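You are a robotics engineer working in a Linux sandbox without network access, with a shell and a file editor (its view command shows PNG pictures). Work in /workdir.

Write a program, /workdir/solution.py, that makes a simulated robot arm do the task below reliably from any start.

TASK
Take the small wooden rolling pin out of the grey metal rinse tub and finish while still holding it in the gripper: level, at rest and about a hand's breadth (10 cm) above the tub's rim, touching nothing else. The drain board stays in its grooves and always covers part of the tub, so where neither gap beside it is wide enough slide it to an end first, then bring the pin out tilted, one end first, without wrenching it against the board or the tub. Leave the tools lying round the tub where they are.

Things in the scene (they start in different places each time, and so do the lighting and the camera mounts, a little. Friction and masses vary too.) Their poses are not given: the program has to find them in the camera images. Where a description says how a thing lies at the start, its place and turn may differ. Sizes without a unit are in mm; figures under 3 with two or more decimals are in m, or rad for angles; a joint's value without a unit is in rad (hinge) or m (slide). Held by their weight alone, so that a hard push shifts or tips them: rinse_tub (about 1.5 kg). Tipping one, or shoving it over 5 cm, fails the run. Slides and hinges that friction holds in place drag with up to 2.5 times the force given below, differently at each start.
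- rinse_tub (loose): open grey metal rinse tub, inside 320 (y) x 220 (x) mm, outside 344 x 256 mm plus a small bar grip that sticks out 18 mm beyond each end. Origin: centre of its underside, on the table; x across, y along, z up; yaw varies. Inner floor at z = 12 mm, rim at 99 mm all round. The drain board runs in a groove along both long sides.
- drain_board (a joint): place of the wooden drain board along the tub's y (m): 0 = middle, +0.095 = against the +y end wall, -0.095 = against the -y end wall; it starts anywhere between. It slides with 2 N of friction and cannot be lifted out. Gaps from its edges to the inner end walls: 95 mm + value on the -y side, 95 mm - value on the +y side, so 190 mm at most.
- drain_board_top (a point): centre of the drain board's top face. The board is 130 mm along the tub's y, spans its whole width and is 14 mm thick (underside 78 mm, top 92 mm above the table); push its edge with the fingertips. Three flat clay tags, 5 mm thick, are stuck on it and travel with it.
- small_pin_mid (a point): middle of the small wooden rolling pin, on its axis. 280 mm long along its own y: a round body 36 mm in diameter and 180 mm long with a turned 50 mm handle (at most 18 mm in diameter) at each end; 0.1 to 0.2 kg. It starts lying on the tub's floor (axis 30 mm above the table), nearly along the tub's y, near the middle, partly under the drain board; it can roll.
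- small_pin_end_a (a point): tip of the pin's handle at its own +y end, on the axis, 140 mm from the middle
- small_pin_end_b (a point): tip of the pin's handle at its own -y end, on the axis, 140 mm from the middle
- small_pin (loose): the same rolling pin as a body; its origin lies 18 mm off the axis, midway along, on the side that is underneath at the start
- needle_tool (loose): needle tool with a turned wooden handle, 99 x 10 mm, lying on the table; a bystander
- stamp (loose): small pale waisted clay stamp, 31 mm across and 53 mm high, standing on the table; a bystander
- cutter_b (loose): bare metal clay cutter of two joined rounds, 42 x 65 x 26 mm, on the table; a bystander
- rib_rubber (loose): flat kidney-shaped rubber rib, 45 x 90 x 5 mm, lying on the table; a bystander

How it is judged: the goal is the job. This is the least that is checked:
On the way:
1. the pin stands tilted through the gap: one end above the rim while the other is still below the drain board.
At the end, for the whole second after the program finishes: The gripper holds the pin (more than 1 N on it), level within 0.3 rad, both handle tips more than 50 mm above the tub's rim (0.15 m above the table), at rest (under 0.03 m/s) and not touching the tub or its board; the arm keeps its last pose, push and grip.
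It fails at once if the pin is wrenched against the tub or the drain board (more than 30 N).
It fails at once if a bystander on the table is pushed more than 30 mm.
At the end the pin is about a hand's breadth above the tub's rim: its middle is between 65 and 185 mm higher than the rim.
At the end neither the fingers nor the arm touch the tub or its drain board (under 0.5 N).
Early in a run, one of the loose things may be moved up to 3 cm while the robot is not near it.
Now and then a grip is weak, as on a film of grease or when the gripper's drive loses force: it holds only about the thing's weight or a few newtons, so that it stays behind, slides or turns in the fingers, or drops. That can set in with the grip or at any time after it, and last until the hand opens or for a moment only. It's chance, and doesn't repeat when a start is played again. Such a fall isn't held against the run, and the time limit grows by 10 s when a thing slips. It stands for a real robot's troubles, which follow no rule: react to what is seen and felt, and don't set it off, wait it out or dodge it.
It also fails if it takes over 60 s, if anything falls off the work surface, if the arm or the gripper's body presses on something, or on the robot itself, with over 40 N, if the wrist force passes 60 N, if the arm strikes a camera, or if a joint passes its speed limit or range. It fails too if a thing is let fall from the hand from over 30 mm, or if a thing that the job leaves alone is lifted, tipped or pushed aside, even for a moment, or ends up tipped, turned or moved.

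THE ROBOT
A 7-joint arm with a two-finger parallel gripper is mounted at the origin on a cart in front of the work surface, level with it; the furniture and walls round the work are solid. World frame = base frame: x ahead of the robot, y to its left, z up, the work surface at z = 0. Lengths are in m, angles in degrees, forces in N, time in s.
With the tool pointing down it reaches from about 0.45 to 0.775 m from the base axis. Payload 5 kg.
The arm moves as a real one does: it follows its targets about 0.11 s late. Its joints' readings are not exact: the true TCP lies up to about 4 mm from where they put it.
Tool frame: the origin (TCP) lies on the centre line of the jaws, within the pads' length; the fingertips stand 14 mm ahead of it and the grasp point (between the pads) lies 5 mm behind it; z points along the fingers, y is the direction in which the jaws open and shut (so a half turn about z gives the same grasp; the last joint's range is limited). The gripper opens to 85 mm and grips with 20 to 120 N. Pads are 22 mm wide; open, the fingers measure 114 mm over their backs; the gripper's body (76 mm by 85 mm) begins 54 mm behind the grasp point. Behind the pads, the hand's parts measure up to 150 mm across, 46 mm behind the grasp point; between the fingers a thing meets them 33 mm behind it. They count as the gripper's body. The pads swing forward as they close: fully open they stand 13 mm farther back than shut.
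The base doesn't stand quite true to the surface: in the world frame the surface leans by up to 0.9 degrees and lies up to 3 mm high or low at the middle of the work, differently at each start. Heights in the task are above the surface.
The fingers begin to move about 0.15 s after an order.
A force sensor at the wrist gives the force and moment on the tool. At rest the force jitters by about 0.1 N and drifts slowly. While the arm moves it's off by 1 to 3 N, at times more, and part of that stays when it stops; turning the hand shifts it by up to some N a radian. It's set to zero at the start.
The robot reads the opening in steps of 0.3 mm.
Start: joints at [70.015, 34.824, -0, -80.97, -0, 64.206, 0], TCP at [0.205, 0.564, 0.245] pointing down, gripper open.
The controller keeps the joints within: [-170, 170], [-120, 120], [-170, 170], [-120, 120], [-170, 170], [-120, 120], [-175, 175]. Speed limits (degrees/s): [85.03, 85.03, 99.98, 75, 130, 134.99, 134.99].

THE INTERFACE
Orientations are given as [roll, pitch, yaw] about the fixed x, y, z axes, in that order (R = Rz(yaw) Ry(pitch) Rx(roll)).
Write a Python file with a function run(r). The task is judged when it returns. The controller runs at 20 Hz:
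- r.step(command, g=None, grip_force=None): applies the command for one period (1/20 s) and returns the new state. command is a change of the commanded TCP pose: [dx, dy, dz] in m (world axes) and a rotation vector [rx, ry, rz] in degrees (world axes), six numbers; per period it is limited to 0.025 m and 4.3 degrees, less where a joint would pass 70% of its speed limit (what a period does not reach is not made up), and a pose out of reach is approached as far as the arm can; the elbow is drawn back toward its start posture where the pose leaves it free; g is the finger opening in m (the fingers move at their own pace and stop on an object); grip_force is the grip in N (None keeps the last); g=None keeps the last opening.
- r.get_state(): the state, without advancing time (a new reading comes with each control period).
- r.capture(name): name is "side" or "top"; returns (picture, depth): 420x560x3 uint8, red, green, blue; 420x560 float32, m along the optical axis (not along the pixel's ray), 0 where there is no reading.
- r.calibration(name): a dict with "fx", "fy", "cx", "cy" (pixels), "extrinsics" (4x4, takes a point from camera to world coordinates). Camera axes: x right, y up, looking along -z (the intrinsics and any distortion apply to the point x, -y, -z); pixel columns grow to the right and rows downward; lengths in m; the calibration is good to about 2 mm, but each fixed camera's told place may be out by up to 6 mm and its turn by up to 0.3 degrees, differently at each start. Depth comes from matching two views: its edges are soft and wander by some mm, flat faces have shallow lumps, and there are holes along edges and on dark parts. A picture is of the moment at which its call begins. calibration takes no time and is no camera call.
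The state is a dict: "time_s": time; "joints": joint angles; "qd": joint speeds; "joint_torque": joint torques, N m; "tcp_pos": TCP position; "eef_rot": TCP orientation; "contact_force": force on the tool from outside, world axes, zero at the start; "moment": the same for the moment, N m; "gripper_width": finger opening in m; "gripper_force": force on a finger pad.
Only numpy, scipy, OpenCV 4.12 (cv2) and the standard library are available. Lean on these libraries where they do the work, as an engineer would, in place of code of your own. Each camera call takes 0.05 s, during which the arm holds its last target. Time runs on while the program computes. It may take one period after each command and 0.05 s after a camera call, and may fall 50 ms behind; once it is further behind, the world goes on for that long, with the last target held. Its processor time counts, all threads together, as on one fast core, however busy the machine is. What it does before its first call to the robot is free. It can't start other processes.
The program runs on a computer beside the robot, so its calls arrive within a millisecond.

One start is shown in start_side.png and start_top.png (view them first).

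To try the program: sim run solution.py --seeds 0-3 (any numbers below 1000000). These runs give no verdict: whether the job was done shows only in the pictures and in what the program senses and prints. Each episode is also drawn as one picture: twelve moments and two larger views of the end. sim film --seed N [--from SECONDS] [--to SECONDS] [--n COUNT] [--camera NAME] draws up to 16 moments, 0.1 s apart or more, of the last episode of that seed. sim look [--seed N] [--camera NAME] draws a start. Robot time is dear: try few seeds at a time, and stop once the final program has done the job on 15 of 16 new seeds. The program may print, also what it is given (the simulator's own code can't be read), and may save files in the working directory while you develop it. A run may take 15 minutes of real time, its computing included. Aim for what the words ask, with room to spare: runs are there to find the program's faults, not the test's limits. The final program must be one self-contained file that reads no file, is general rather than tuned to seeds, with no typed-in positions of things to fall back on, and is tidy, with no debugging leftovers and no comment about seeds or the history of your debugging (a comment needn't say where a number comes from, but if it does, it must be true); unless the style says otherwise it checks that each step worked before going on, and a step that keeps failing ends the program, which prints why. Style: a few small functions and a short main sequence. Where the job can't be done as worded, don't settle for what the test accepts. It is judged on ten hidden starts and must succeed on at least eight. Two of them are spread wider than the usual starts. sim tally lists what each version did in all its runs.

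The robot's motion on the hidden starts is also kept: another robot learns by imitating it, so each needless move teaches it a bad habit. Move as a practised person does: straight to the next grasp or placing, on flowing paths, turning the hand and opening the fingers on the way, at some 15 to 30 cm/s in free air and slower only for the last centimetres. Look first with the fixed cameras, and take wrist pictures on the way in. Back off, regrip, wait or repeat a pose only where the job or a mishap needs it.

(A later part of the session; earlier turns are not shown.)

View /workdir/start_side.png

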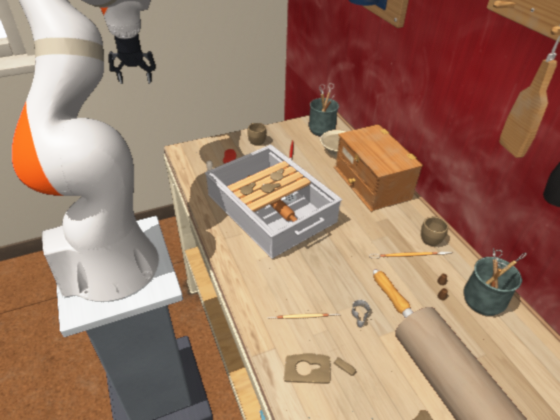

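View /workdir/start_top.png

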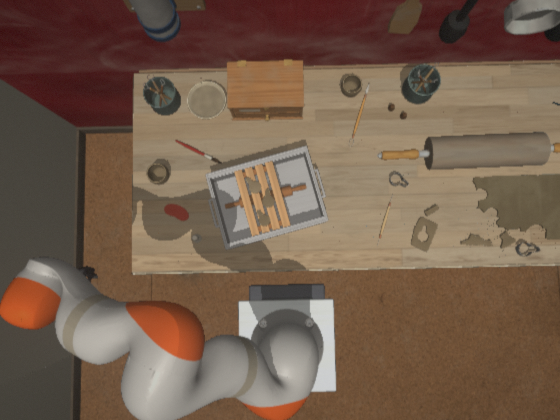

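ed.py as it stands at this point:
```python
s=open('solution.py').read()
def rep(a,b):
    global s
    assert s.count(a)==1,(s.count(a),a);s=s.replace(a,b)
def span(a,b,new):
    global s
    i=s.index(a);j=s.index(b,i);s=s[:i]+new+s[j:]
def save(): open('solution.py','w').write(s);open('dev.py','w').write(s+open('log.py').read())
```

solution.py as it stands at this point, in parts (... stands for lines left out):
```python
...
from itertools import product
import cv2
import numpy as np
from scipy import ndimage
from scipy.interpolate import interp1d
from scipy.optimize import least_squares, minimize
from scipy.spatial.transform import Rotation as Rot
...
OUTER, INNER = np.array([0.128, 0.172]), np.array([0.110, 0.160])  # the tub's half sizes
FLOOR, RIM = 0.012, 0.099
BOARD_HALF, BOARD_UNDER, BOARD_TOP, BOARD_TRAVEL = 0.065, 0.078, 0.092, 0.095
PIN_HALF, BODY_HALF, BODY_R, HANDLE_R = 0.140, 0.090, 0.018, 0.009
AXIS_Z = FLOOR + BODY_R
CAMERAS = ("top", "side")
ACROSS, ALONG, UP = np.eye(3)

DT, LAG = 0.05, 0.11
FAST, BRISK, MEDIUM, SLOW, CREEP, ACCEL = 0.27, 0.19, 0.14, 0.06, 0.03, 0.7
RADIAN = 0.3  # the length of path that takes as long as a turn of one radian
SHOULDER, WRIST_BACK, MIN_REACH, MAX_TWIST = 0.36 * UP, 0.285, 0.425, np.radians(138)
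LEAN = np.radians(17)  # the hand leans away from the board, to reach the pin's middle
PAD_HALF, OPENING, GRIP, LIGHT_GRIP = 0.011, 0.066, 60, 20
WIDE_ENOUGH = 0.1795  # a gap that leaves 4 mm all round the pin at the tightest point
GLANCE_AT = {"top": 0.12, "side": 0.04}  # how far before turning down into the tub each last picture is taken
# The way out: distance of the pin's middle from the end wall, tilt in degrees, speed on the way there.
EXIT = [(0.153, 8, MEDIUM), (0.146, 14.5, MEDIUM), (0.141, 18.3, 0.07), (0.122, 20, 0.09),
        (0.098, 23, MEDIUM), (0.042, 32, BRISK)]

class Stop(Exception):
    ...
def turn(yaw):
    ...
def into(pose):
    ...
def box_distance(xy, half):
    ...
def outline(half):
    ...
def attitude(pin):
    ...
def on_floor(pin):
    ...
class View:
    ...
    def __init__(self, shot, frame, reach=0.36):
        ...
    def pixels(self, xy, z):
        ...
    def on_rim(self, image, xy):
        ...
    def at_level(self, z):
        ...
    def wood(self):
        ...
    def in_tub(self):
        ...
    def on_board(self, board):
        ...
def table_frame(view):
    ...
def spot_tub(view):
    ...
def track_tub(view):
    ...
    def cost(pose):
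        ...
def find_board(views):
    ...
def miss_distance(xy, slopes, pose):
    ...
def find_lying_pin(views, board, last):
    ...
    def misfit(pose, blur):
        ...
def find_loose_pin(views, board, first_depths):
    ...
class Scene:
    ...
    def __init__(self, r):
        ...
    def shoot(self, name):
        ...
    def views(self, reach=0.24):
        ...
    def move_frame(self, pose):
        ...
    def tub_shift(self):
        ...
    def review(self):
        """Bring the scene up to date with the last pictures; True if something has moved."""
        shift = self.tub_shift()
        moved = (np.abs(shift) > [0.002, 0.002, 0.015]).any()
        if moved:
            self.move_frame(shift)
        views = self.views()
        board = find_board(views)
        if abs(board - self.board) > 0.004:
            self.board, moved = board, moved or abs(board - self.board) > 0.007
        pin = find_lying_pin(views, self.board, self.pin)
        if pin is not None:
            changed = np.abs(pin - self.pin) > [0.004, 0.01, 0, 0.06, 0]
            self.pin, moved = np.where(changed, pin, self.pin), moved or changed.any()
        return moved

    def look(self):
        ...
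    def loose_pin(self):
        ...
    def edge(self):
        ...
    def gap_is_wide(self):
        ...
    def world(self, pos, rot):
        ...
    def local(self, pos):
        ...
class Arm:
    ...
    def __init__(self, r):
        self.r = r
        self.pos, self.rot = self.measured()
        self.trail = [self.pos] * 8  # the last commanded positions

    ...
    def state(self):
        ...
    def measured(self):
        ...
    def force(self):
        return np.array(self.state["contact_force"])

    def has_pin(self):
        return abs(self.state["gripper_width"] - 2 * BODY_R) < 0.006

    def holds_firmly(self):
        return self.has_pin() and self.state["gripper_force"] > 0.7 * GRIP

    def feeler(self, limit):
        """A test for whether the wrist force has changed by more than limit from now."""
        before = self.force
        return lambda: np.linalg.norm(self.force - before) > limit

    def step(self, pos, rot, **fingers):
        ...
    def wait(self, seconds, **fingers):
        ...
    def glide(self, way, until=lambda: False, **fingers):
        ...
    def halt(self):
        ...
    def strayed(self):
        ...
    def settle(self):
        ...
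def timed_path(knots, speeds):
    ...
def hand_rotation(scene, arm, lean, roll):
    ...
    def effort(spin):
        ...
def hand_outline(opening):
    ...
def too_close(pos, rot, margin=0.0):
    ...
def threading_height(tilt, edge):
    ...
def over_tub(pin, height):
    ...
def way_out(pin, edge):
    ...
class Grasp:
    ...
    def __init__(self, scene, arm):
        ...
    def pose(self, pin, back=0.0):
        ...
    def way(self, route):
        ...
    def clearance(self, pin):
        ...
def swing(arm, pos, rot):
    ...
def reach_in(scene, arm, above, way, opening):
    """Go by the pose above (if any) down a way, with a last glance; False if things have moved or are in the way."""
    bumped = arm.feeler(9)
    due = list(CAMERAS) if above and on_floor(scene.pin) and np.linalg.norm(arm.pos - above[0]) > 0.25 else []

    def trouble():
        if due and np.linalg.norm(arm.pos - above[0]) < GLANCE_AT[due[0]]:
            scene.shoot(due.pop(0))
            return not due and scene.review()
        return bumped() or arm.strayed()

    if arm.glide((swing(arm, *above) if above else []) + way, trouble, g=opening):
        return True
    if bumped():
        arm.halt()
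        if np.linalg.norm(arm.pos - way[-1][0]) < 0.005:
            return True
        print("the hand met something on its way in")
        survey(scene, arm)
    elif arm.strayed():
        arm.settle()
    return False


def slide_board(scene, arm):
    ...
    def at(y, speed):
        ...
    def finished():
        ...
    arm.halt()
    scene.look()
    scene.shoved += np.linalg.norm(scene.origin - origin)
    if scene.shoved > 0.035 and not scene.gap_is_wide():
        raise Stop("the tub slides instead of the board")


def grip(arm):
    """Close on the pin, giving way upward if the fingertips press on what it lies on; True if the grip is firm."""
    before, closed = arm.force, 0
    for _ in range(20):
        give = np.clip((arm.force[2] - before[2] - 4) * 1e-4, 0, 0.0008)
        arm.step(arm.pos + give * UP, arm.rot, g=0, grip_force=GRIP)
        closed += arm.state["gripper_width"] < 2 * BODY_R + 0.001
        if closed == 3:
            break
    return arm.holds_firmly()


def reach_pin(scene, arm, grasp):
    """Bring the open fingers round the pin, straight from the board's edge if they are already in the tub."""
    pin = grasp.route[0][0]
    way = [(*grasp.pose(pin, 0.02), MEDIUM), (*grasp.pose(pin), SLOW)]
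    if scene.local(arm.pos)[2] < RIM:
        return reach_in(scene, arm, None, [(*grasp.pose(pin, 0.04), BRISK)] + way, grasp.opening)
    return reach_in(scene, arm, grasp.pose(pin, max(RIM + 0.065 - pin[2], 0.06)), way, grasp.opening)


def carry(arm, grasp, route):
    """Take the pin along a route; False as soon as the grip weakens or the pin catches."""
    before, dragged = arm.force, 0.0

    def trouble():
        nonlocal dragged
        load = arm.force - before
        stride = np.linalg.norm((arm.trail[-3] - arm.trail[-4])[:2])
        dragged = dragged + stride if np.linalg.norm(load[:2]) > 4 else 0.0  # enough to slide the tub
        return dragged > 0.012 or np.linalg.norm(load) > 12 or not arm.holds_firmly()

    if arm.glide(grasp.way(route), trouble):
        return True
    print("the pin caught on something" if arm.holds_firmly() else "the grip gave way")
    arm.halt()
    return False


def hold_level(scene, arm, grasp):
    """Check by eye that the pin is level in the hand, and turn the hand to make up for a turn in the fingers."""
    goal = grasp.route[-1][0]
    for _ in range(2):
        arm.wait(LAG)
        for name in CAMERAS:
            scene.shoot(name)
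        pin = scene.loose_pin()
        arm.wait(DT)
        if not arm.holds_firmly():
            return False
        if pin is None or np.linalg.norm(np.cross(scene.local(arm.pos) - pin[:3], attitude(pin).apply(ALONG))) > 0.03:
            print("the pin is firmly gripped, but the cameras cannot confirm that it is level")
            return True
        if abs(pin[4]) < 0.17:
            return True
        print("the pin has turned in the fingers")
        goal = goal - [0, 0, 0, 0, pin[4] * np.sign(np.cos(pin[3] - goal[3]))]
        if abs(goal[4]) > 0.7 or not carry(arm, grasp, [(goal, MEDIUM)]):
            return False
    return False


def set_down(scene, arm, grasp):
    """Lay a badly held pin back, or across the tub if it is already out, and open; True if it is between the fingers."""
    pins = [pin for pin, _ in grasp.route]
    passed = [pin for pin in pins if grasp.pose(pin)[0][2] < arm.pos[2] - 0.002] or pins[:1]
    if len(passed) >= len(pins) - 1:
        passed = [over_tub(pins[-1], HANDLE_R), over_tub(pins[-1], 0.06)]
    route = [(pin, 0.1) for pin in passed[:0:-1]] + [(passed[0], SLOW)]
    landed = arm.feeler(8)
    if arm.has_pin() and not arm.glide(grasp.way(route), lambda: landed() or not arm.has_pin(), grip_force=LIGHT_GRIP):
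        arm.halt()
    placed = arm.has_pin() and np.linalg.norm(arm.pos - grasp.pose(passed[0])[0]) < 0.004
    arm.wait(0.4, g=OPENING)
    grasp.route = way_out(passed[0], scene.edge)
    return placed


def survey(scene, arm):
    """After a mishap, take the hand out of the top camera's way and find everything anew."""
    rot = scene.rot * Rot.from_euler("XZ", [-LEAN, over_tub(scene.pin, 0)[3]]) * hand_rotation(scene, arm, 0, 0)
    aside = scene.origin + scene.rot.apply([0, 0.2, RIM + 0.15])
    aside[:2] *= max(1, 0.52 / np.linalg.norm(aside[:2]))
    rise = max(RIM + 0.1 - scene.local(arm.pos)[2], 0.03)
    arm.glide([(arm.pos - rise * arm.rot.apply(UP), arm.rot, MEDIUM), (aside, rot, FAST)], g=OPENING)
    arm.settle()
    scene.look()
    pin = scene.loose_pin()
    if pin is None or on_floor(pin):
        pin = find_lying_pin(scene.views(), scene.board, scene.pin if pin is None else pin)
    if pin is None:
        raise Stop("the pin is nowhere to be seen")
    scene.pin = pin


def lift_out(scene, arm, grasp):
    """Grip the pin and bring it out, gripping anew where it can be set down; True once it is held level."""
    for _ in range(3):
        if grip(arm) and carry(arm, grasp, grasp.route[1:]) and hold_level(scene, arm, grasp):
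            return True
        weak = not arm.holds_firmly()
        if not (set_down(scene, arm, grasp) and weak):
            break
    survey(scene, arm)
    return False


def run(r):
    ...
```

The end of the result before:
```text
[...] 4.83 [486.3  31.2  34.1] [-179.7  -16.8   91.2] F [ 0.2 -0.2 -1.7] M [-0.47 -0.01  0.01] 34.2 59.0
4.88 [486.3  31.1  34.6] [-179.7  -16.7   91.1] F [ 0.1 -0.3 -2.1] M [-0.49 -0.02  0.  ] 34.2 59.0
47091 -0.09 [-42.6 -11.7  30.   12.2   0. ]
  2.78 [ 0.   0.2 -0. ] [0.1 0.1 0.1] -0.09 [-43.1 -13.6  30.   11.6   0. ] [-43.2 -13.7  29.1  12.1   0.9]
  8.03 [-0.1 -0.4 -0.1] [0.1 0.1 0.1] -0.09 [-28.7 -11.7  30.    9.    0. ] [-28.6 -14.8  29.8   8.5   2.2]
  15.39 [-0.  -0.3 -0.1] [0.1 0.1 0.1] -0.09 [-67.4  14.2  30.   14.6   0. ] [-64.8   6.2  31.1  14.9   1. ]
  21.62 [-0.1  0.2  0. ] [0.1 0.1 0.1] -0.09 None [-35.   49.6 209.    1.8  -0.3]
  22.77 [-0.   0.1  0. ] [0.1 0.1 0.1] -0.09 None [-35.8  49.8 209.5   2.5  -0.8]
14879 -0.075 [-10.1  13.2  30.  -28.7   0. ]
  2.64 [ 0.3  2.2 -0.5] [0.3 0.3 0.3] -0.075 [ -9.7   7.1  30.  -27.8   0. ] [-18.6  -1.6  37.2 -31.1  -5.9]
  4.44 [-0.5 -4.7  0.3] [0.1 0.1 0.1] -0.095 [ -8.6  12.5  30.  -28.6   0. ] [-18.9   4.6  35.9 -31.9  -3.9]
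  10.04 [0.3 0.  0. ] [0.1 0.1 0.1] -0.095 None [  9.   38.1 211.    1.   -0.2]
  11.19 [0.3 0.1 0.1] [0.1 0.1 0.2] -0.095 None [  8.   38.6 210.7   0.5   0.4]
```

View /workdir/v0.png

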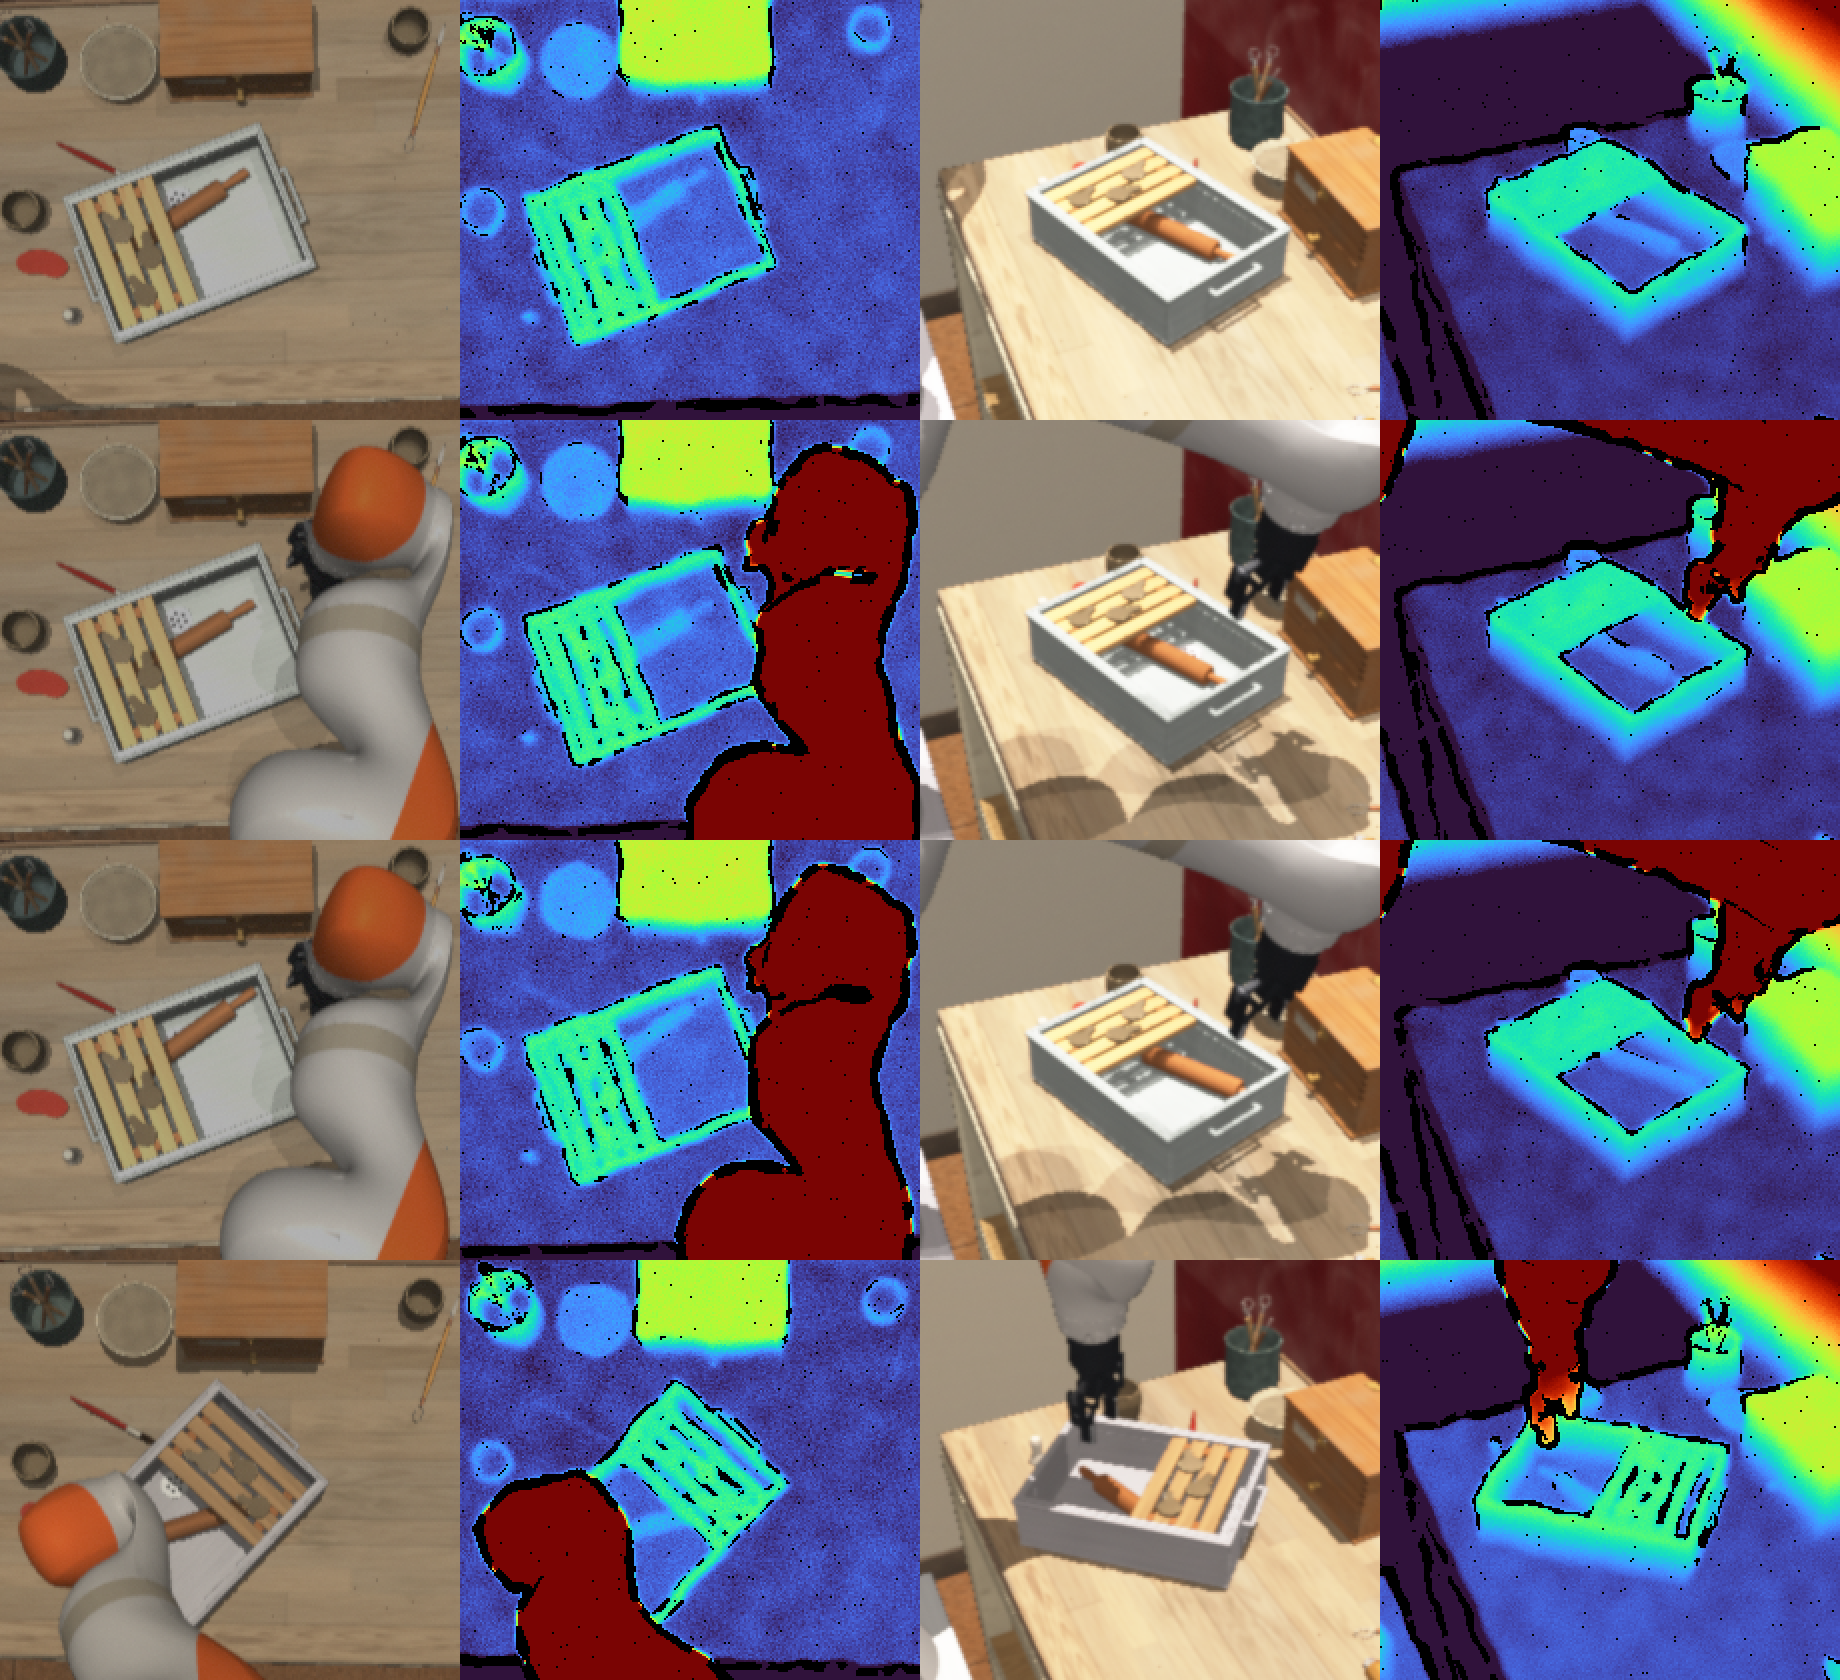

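```bash
cd /workdir; python3 - <<'E'
from ed import *
rep("        self.r = r\n        self.pos","        self.r, self.force_zero = r, np.zeros(3)\n        self.pos")
rep('''        return np.array(self.state["contact_force"])
''','''        return self.state["contact_force"] - self.force_zero

    def tare(self):
        """Cancel the force sensor's drift, unless the hand is touching something."""
        if not self.feels(3.5):
            self.force_zero = self.force_zero + self.force

    def feels(self, limit):
        return np.linalg.norm(self.force) > limit
''')
span("    def feeler","    def step","")
rep("    bumped = arm.feeler(9)\n","")
rep("return bumped() or","return arm.feels(BUMP) or")
rep("    if bumped():","    if arm.feels(BUMP):")
rep("PAD_HALF, OPENING, GRIP, LIGHT_GRIP = 0.011, 0.066, 60, 20","PAD_HALF, OPENING = 0.011, 0.066\nGRIP, LIGHT_GRIP, BUMP = 60, 20, 10  # N")
rep("[0.002, 0.002, 0.015]","[0.0035, 0.0035, 0.02]")
span("def grip(","def reach_pin",'''def grip(arm):
    """Close on the pin, easing upward so that the pads' swing doesn't press it down; True if the grip is firm."""
    closed = 0
    arm.wait(3 * DT, g=0, grip_force=GRIP)
    arm.tare()
    for _ in range(20):
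        width, press = arm.state["gripper_width"], arm.force[2] - 4
        closed += width < 2 * BODY_R + 0.001
        if closed >= 3 and press < 0:
            break
        ease = 0.0005 * (width < 0.056 and not closed) + np.clip(press * 1e-4, 0, 0.0006)
        arm.step(arm.pos + ease * UP, arm.rot)
    return arm.holds_firmly()


''')
span("    before, dragged = arm.force","def hold_level",'''    dragged = 0.0

    def trouble():
        nonlocal dragged
        stride = np.linalg.norm((arm.trail[-3] - arm.trail[-4])[:2])
        dragged = dragged + stride if np.linalg.norm(arm.force[:2]) > 4 else 0.0  # enough to slide the tub
        return dragged > 0.015 or arm.feels(BUMP) or not arm.holds_firmly()

    if arm.glide(grasp.way(route), trouble):
        return True
    if arm.holds_firmly():
        print("the pin caught on something")
        arm.halt()
    return False


''')
span("    landed = arm.feeler(8)","    placed =",'''    if arm.has_pin() and not arm.glide(grasp.way(route), lambda: arm.feels(BUMP) or not arm.has_pin(),
                                       g=0, grip_force=LIGHT_GRIP):
        arm.halt()
''')
rep('''        print("the pin caught on something")
        arm.halt()
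''','''        print("the pin caught on something")
        arm.halt()
        arm.wait(2 * LAG)
''')
rep('''        weak = not arm.holds_firmly()
''','''        weak = not arm.holds_firmly()
        if weak:
            print("the grip gave way")
''')
save()
E
cat > fake.py <<'E'

# test wrapper: fakes a weak pad reading from a given hand height until the hand opens
_st=dict(on=False,done=False)
def SHOOK(s):
    if not _st['done'] and s['gripper_force']>50 and s['tcp_pos'][2]>ZF: _st['on']=_st['done']=True
    if s['gripper_width']>.05: _st['on']=False
    return dict(s,gripper_force=4.) if _st['on'] else s
if NOPLACE:
    _sd=set_down
    def set_down(*a): _sd(*a); return False
E
mk(){ (cat dev.py; echo "ZF=$1;NOPLACE=$2"; cat fake.py) > devf.py; sim run devf.py --seeds $3 | grep -v -e ' printed' -e '1 run'; }
sim run dev.py --seeds 47,65 | grep -v ' printed'; mk .12 0 1; mk .19 0 2; mk .19 1 3
```

```text
seed 47: ran (10.37 s, 0.07 s of it while the program computed)
  peaks (forces smoothed over 0.04 s; joint_speed as a share of its limit): {'wrist_N': 6.28, 'joint_speed': 0.49}
    log 47091
       __init__ 0.17 None [527.6 139.8  -0.5] -160.7 board -90 [-42.6 -11.7  30.   12.2   0. ]
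       review 2.83 False [527.6 139.8  -0.5] -160.7 board -90 [-42.6 -11.7  30.   12.2   0. ]
     reach_pin 0.17-4.17 -> True dF 2.9 w 85.0
     grip 4.17-4.78 -> True dF 3.4 w 33.6
     carry 4.78-7.72 -> True dF 3.5 w 33.6
       loose 7.92 [-35.6  47.2 209.7  -0.5  -0. ]
    done: the pin is held above the tub
       loose 9.07 [-34.4  47.6 210.5  -1.7  -0. ]
    END t 7.97 w 0.0336 gf 59.4 tcp [0.578 0.084 0.216] qmax [ 70.  51.  14. 110.  21.  64. 134.]
seed 65: ran (10.57 s, 0.07 s of it while the program computed)
  peaks (forces smoothed over 0.04 s; joint_speed as a share of its limit): {'wrist_N': 7.05, 'joint_speed': 0.47}
    log 98013
       __init__ 0.17 None [485.3  61.4  -0.9] 156.5 board -86 [-7.6 -3.1 30.  24.8  0. ]
       review 2.83 False [485.3  61.4  -0.9] 156.5 board -86 [-7.6 -3.1 30.  24.8  0. ]
     reach_pin 0.17-4.17 -> True dF 3.3 w 82.1
     grip 4.17-4.78 -> True dF 6.7 w 34.2
     carry 4.78-7.92 -> True dF 2.8 w 34.2
       loose 8.12 [-24.1  54.1 208.5  -2.5   0.5]
    done: the pin is held above the tub
       loose 9.28 [-24.2  52.  206.6  -2.3  -0.4]
    END t 8.18 w 0.0342 gf 59.1 tcp [ 0.476 -0.021  0.212] qmax [ 70.  45.  19. 115.  25.  64. 117.]
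seed 47 drawn, picture: /workdir/pics/film_38_47.png
seed 65 drawn, picture: /workdir/pics/film_38_65.png
2 run
seed 1: ran (17.77 s, 0.07 s of it while the program computed)
  peaks (forces smoothed over 0.04 s; joint_speed as a share of its limit): {'wrist_N': 18.84, 'joint_speed': 0.47}
    log 54814
       __init__ 0.17 None [538.8  18.8  -1.8] -5.9 board -35 [-6.5  7.7 30.   0.3  0. ]
       review 2.57 False [538.8  18.8  -1.8] -5.9 board -35 [-6.5  7.7 30.   0.3  0. ]
       review 4.77 True [538.8  18.8  -1.8] -5.9 board -95 [-6.5  7.7 30.   0.3  0. ]
     slide_board 0.17-4.77 -> None dF 11.7 w 66.0
     reach_pin 4.77-5.97 -> True dF 9.3 w 66.0
     grip 5.97-6.47 -> True dF 1.4 w 34.2
     carry 6.47-8.42 -> False dF 2.3 w 34.2
    the grip gave way
     set_down 8.42-11.77 -> True dF 23.8 w 65.7
     grip 11.77-12.27 -> True dF 2.7 w 34.2
     carry 12.27-15.12 -> True dF 2.7 w 34.2
       loose 15.32 [ -9.2 -27.2 208.7  -2.1   1.5]
    done: the pin is held above the tub
       loose 16.47 [ -9.2 -27.9 209.   -2.1   2.9]
    END t 15.37 w 0.0342 gf 59.8 tcp [0.54  0.069 0.211] qmax [ 70.  51.  12. 104.  14.  64.  86.]
seed 1 drawn, picture: /workdir/pics/film_39_1.png
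seed 2: ran (14.98 s, 0.08 s of it while the program computed)
  peaks (forces smoothed over 0.04 s; joint_speed as a share of its limit): {'wrist_N': 53.31, 'joint_speed': 0.61}
    log 58932
       __init__ 0.18 None [512.3  18.6   1.5] 153.2 board -18 [-13.2   6.5  30.   -1.9   0. ]
       review 2.93 False [512.3  18.6   1.5] 153.2 board -23 [-13.2   6.5  30.   -1.9   0. ]
       review 4.88 True [512.3  18.6   1.5] 153.2 board -95 [-13.2   6.5  30.   -1.9   0. ]
     slide_board 0.18-4.88 -> None dF 23.6 w 66.0
     reach_pin 4.88-6.08 -> True dF 24.4 w 66.0
     grip 6.08-6.58 -> True dF 1.2 w 33.9
     carry 6.58-9.03 -> False dF 3.1 w 33.9
    the grip gave way
     set_down 9.03-11.03 -> True dF 59.2 w 65.7
     grip 11.03-11.53 -> True dF 1.4 w 33.9
     carry 11.53-12.33 -> True dF 2.1 w 33.9
       loose 12.53 [ -9.7  50.8 210.2  -1.6  -1.4]
    done: the pin is held above the tub
       loose 13.68 [ -8.9  50.3 211.6  -1.7  -1.4]
    END t 12.58 w 0.0339 gf 59.7 tcp [ 0.497 -0.033  0.214] qmax [ 70.  45.  13. 115.  24.  64.  96.]
seed 2 drawn, picture: /workdir/pics/film_40_2.png
seed 3: ran (17.91 s, 0.06 s of it while the program computed)
  peaks (forces smoothed over 0.04 s; joint_speed as a share of its limit): {'wrist_N': 35.31, 'joint_speed': 0.53}
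    log 99313
       __init__ 0.16 None [499.   19.1  -1.3] -11.3 board -76 [-5.8 -3.7 30.   1.6  0. ]
       review 2.56 False [499.   19.1  -1.3] -11.3 board -76 [-5.8 -3.7 30.   1.6  0. ]
       review 4.16 True [499.   19.1  -1.3] -11.3 board -95 [-5.8 -3.7 30.   1.6  0. ]
     slide_board 0.16-4.16 -> None dF 9.9 w 66.0
     reach_pin 4.16-5.36 -> True dF 8.3 w 66.0
     grip 5.36-5.86 -> True dF 2.6 w 33.9
     carry 5.86-8.36 -> False dF 2.6 w 33.9
    the grip gave way
     set_down 8.36-10.36 -> False dF 40.0 w 65.7
       review 12.26 False [499.   19.1  -1.3] -11.3 board -95 [-5.8 -3.7 30.   1.6  0. ]
       loose 12.26 [ -7.1  39.6 108.8  -0.3  -0.8]
     survey 10.36-12.26 -> None dF 2.0 w 66.0
     reach_pin 12.26-13.96 -> True dF 3.0 w 66.0
     grip 13.96-14.46 -> True dF 5.0 w 33.9
     carry 14.46-15.26 -> True dF 2.5 w 33.9
       loose 15.46 [ -5.9 -22.2 207.1  -1.6   4.9]
    done: the pin is held above the tub
       loose 16.61 [ -4.8 -18.7 206.5  -1.3   3.3]
    END t 15.51 w 0.0339 gf 59.8 tcp [0.499 0.069 0.212] qmax [ 70.  48.  15. 111.  14.  76.  82.]
seed 3 drawn, picture: /workdir/pics/film_41_3.png
```

```bash
cd /workdir; python3 - <<'E'
from ed import *
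span("def set_down","def survey",'''def set_down(scene, arm, grasp):
    """Lay a badly held pin back, or across the tub if it is already out; True if it rests between the open fingers."""
    pins = [pin for pin, _ in grasp.route]
    rest, *passed = [pin for pin in pins if grasp.pose(pin)[0][2] < arm.pos[2] - 0.002] or pins[:1]
    if len(passed) >= len(pins) - 2:
        rest, passed = over_tub(pins[-1], BOARD_TOP + BODY_R - RIM), [over_tub(pins[-1], 0.06)]
    hover = np.array([0, 0, 0.006, 0, 0])  # the arm is too stiff to touch down gently
    route = [(pin, MEDIUM) for pin in passed[::-1] + [rest + 2 * hover]] + [(rest + hover, CREEP)]
    placed = arm.has_pin()
    if placed and arm.pos[2] > grasp.pose(rest + hover)[0][2]:
        placed = arm.glide(grasp.way(route), lambda: arm.feels(BUMP) or not arm.has_pin(), g=0, grip_force=LIGHT_GRIP)
        if not placed:
            arm.halt()
    arm.wait(0.3, g=OPENING)
    grasp.route = way_out(rest, scene.edge)
    return placed and arm.glide(grasp.way([(rest, SLOW)]), lambda: arm.feels(BUMP))


''')
rep("0.06, 0.03, 0.7","0.06, 0.025, 0.7")
save()
E
cat > drop.py <<'E'

_st=dict(t=None)
def HOOK(r,k):
    s=r.get_state()
    if _st['t'] is None and s['gripper_force']>50 and s['tcp_pos'][2]>ZF: _st['t']=s['time_s']
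    if _st['t'] is not None and s['time_s']<_st['t']+.3: return dict(k,g=.05)
    return k
E
mk(){ (cat dev.py; echo "ZF=$1;NOPLACE=$2"; cat $4.py) > devf.py; sim run devf.py --seeds $3 | grep -v -e ' printed' -e '1 run'; }
mk .19 0 2 fake; mk .06 0 0 fake; mk .083 0 4,7 drop; mk .098 0 8,12 drop
```

```text
seed 2: ran (14.67 s, 0.07 s of it while the program computed)
  peaks (forces smoothed over 0.04 s; joint_speed as a share of its limit): {'wrist_N': 18.92, 'joint_speed': 0.61}
    log 58932
       __init__ 0.17 None [512.3  18.6   1.5] 153.2 board -18 [-13.2   6.5  30.   -1.9   0. ]
       review 2.92 False [512.3  18.6   1.5] 153.2 board -18 [-13.2   6.5  30.   -1.9   0. ]
       review 4.88 True [512.3  18.6   1.5] 153.2 board -95 [-13.2   6.5  30.   -1.9   0. ]
     slide_board 0.17-4.88 -> None dF 22.5 w 66.0
     reach_pin 4.88-6.08 -> True dF 23.3 w 66.0
     grip 6.08-6.58 -> True dF 1.5 w 33.9
     carry 6.58-9.03 -> False dF 3.0 w 33.9
    the grip gave way
     set_down 9.03-10.78 -> True dF 2.4 w 66.0
     grip 10.78-11.28 -> True dF 0.9 w 33.9
     carry 11.28-12.03 -> True dF 2.9 w 33.9
       loose 12.22 [ -9.2  55.  208.5  -1.3  -3.1]
    done: the pin is held above the tub
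       loose 13.38 [ -9.2  52.3 208.5  -1.8   0.2]
    END t 12.28 w 0.0339 gf 59.7 tcp [ 0.497 -0.033  0.214] qmax [ 70.  45.  13. 115.  24.  64.  96.]
seed 2 drawn, picture: /workdir/pics/film_42_2.png
seed 0: ran (12.67 s, 0.07 s of it while the program computed)
  peaks (forces smoothed over 0.04 s; joint_speed as a share of its limit): {'wrist_N': 5.69, 'joint_speed': 0.47}
    log 48845
       __init__ 0.17 None [476.4 110.4   0.4] -172.4 board -93 [-11.1  -5.   30.   -1.1   0. ]
       review 2.58 False [476.4 110.4   0.4] -172.4 board -93 [-11.1  -5.   30.   -1.1   0. ]
     reach_pin 0.17-3.98 -> True dF 4.0 w 66.0
     grip 3.98-4.47 -> True dF 1.1 w 34.2
     carry 4.47-5.08 -> False dF 1.5 w 34.2
    the grip gave way
     set_down 5.08-6.62 -> True dF 3.1 w 66.0
     grip 6.62-7.12 -> True dF 2.1 w 34.2
     carry 7.12-10.03 -> True dF 3.6 w 34.2
       loose 10.22 [-10.7  41.  208.9  -0.6   2.1]
    done: the pin is held above the tub
       loose 11.38 [-10.6  52.  209.2  -0.2   1.2]
    END t 10.28 w 0.0342 gf 59.8 tcp [0.494 0.05  0.213] qmax [ 70.  46.  13. 114.  21.  64. 113.]
seed 0 drawn, picture: /workdir/pics/film_43_0.png
seed 4: ran (17.91 s, 0.16 s of it while the program computed)
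  peaks (forces smoothed over 0.04 s; joint_speed as a share of its limit): {'wrist_N': 13.33, 'joint_speed': 0.61}
    log 14661
       __init__ 0.2 None [484.8   6.8   0.8] 172.5 board -20 [ 8.6 -7.  30.   3.1  0. ]
       review 3.0 False [484.8   6.8   0.8] 172.5 board -20 [ 8.6 -7.  30.   3.1  0. ]
       review 5.2 True [484.8   6.8   0.8] 172.5 board -95 [ 8.6 -7.  30.   3.1  0. ]
     slide_board 0.2-5.2 -> None dF 14.7 w 66.0
     reach_pin 5.2-6.4 -> True dF 15.6 w 66.0
     grip 6.4-6.9 -> True dF 2.4 w 34.2
     carry 6.9-8.45 -> False dF 2.8 w 39.9
    the grip gave way
     set_down 8.45-8.85 -> False dF 2.3 w 66.0
       review 11.11 True [484.8   6.8   0.8] 172.5 board -95 [ 8.6 45.7 30.   3.1  0. ]
       loose 11.11 [ 9.5 56.9 68.5  2.7 19.5]
     survey 8.85-11.11 -> None dF 2.5 w 66.0
     reach_pin 11.11-13.11 -> True dF 2.3 w 66.0
     grip 13.11-13.61 -> True dF 1.2 w 34.2
     carry 13.61-15.26 -> True dF 3.5 w 34.2
       loose 15.46 [ 11.   48.7 208.8   0.4   1.2]
    done: the pin is held above the tub
       loose 16.61 [ 10.9  47.1 208.6  -0.    0.1]
    END t 15.51 w 0.0342 gf 59.8 tcp [ 0.474 -0.042  0.214] qmax [ 70.  45.  12. 115.  18.  68. 121.]
seed 7: ran (17.6 s, 0.15 s of it while the program computed)
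  peaks (forces smoothed over 0.04 s; joint_speed as a share of its limit): {'wrist_N': 9.35, 'joint_speed': 0.7}
    log 35287
       __init__ 0.18 None [539.8  63.1   1.5] -20.8 board -37 [ 16.7 -12.5  30.    2.2   0. ]
       review 2.58 False [539.8  63.1   1.5] -20.8 board -37 [ 16.7 -12.5  30.    2.2   0. ]
       review 4.78 True [539.8  63.1   1.5] -20.8 board -95 [ 16.7 -12.5  30.    2.2   0. ]
     slide_board 0.18-4.78 -> None dF 10.2 w 66.0
     reach_pin 4.78-5.98 -> True dF 11.4 w 66.0
     grip 5.98-6.48 -> True dF 1.7 w 34.2
     carry 6.48-7.98 -> False dF 3.3 w 39.9
    the grip gave way
     set_down 7.98-8.38 -> False dF 3.0 w 66.0
       review 10.58 True [539.8  63.1   1.5] -20.8 board -95 [16.7 33.9 30.   2.2  0. ]
       loose 10.65 [12.2 38.9 62.2  1.6 19.1]
     survey 8.38-10.65 -> None dF 2.6 w 66.0
     reach_pin 10.65-12.7 -> True dF 2.8 w 66.0
     grip 12.7-13.2 -> True dF 0.8 w 34.2
     carry 13.2-14.95 -> True dF 2.8 w 34.2
       loose 15.15 [  7.6  11.8 208.9  -0.6   4.7]
    done: the pin is held above the tub
       loose 16.3 [  7.4  12.2 209.6  -1.2   3.2]
    END t 15.2 w 0.0342 gf 59.8 tcp [0.566 0.105 0.216] qmax [ 70.  53.  10. 100.  10.  87.  68.]
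seed 4 drawn, picture: /workdir/pics/film_45_4.png
seed 7 drawn, picture: /workdir/pics/film_45_7.png
2 run
seed 8: ran (17.69 s, 0.14 s of it while the program computed)
  peaks (forces smoothed over 0.04 s; joint_speed as a share of its limit): {'wrist_N': 15.16, 'joint_speed': 0.58}
    log 87264
       __init__ 0.18 None [493.   43.7  -1.1] -167.4 board -70 [ 7.9  0.6 30.  -3.   0. ]
       review 2.78 False [493.   43.7  -1.1] -167.4 board -76 [ 7.9  0.6 30.  -3.   0. ]
       review 4.68 True [493.   43.7  -1.1] -167.4 board -95 [ 7.9  0.6 30.  -3.   0. ]
     slide_board 0.18-4.68 -> None dF 17.0 w 66.0
     reach_pin 4.68-5.88 -> True dF 17.6 w 66.0
     grip 5.88-6.38 -> True dF 0.9 w 33.9
     carry 6.38-8.28 -> False dF 1.6 w 39.9
    the grip gave way
     set_down 8.28-8.68 -> False dF 5.0 w 66.0
       review 10.68 True [493.   43.7  -1.1] -167.4 board -95 [  2.2 -28.8  30.   -7.1   0. ]
       loose 10.74 [15.6 40.  65.6 -6.2 19.3]
     survey 8.68-10.74 -> None dF 3.3 w 66.0
     reach_pin 10.74-12.79 -> True dF 2.6 w 66.0
     grip 12.79-13.29 -> True dF 0.9 w 34.2
     carry 13.29-15.04 -> True dF 3.0 w 34.2
       loose 15.24 [ 25.1  37.2 207.3  -0.2   3.8]
    done: the pin is held above the tub
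       loose 16.39 [ 24.7  50.1 209.3   0.3   2.7]
    END t 15.29 w 0.0342 gf 59.8 tcp [ 0.482 -0.01   0.212] qmax [ 70.  47.  13. 112.  15.  74. 130.]
seed 12: ran (17.43 s, 0.13 s of it while the program computed)
  peaks (forces smoothed over 0.04 s; joint_speed as a share of its limit): {'wrist_N': 13.96, 'joint_speed': 0.59}
    log 82621
       __init__ 0.17 None [445.1 145.6  -0.7] 6.1 board -28 [-12.4   2.9  30.    3.1   0. ]
       review 1.98 False [445.1 145.6  -0.7] 6.1 board -28 [-12.4   2.9  30.    3.1   0. ]
       review 4.47 True [445.1 145.6  -0.7] 6.1 board -95 [-6.3  2.9 30.   3.1  0. ]
     slide_board 0.17-4.47 -> None dF 14.1 w 66.0
     reach_pin 4.47-5.67 -> True dF 16.0 w 66.0
     grip 5.67-6.17 -> True dF 1.9 w 34.2
     carry 6.17-8.12 -> False dF 1.9 w 39.9
    the grip gave way
     set_down 8.12-8.53 -> False dF 8.4 w 66.0
       review 10.53 True [445.1 145.6  -0.7] 6.1 board -95 [-6.3  2.9 30.  -1.4  0. ]
       loose 10.58 [-15.6  50.2  66.6   4.1  17.1]
     survey 8.53-10.58 -> None dF 2.7 w 66.0
     reach_pin 10.58-12.53 -> True dF 3.2 w 66.0
     grip 12.53-13.03 -> True dF 1.8 w 33.9
     carry 13.03-14.78 -> True dF 2.2 w 33.9
       loose 14.98 [-24.  -31.2 204.   -2.4   3.5]
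    done: the pin is held above the tub
       loose 16.13 [-23.2 -28.7 205.   -1.9   3.2]
    END t 15.03 w 0.0339 gf 60.0 tcp [0.418 0.195 0.212] qmax [ 70.  45.  13. 114.  16.  74.  83.]
seed 8 drawn, picture: /workdir/pics/film_47_8.png
seed 12 drawn, picture: /workdir/pics/film_47_12.png
2 run
```

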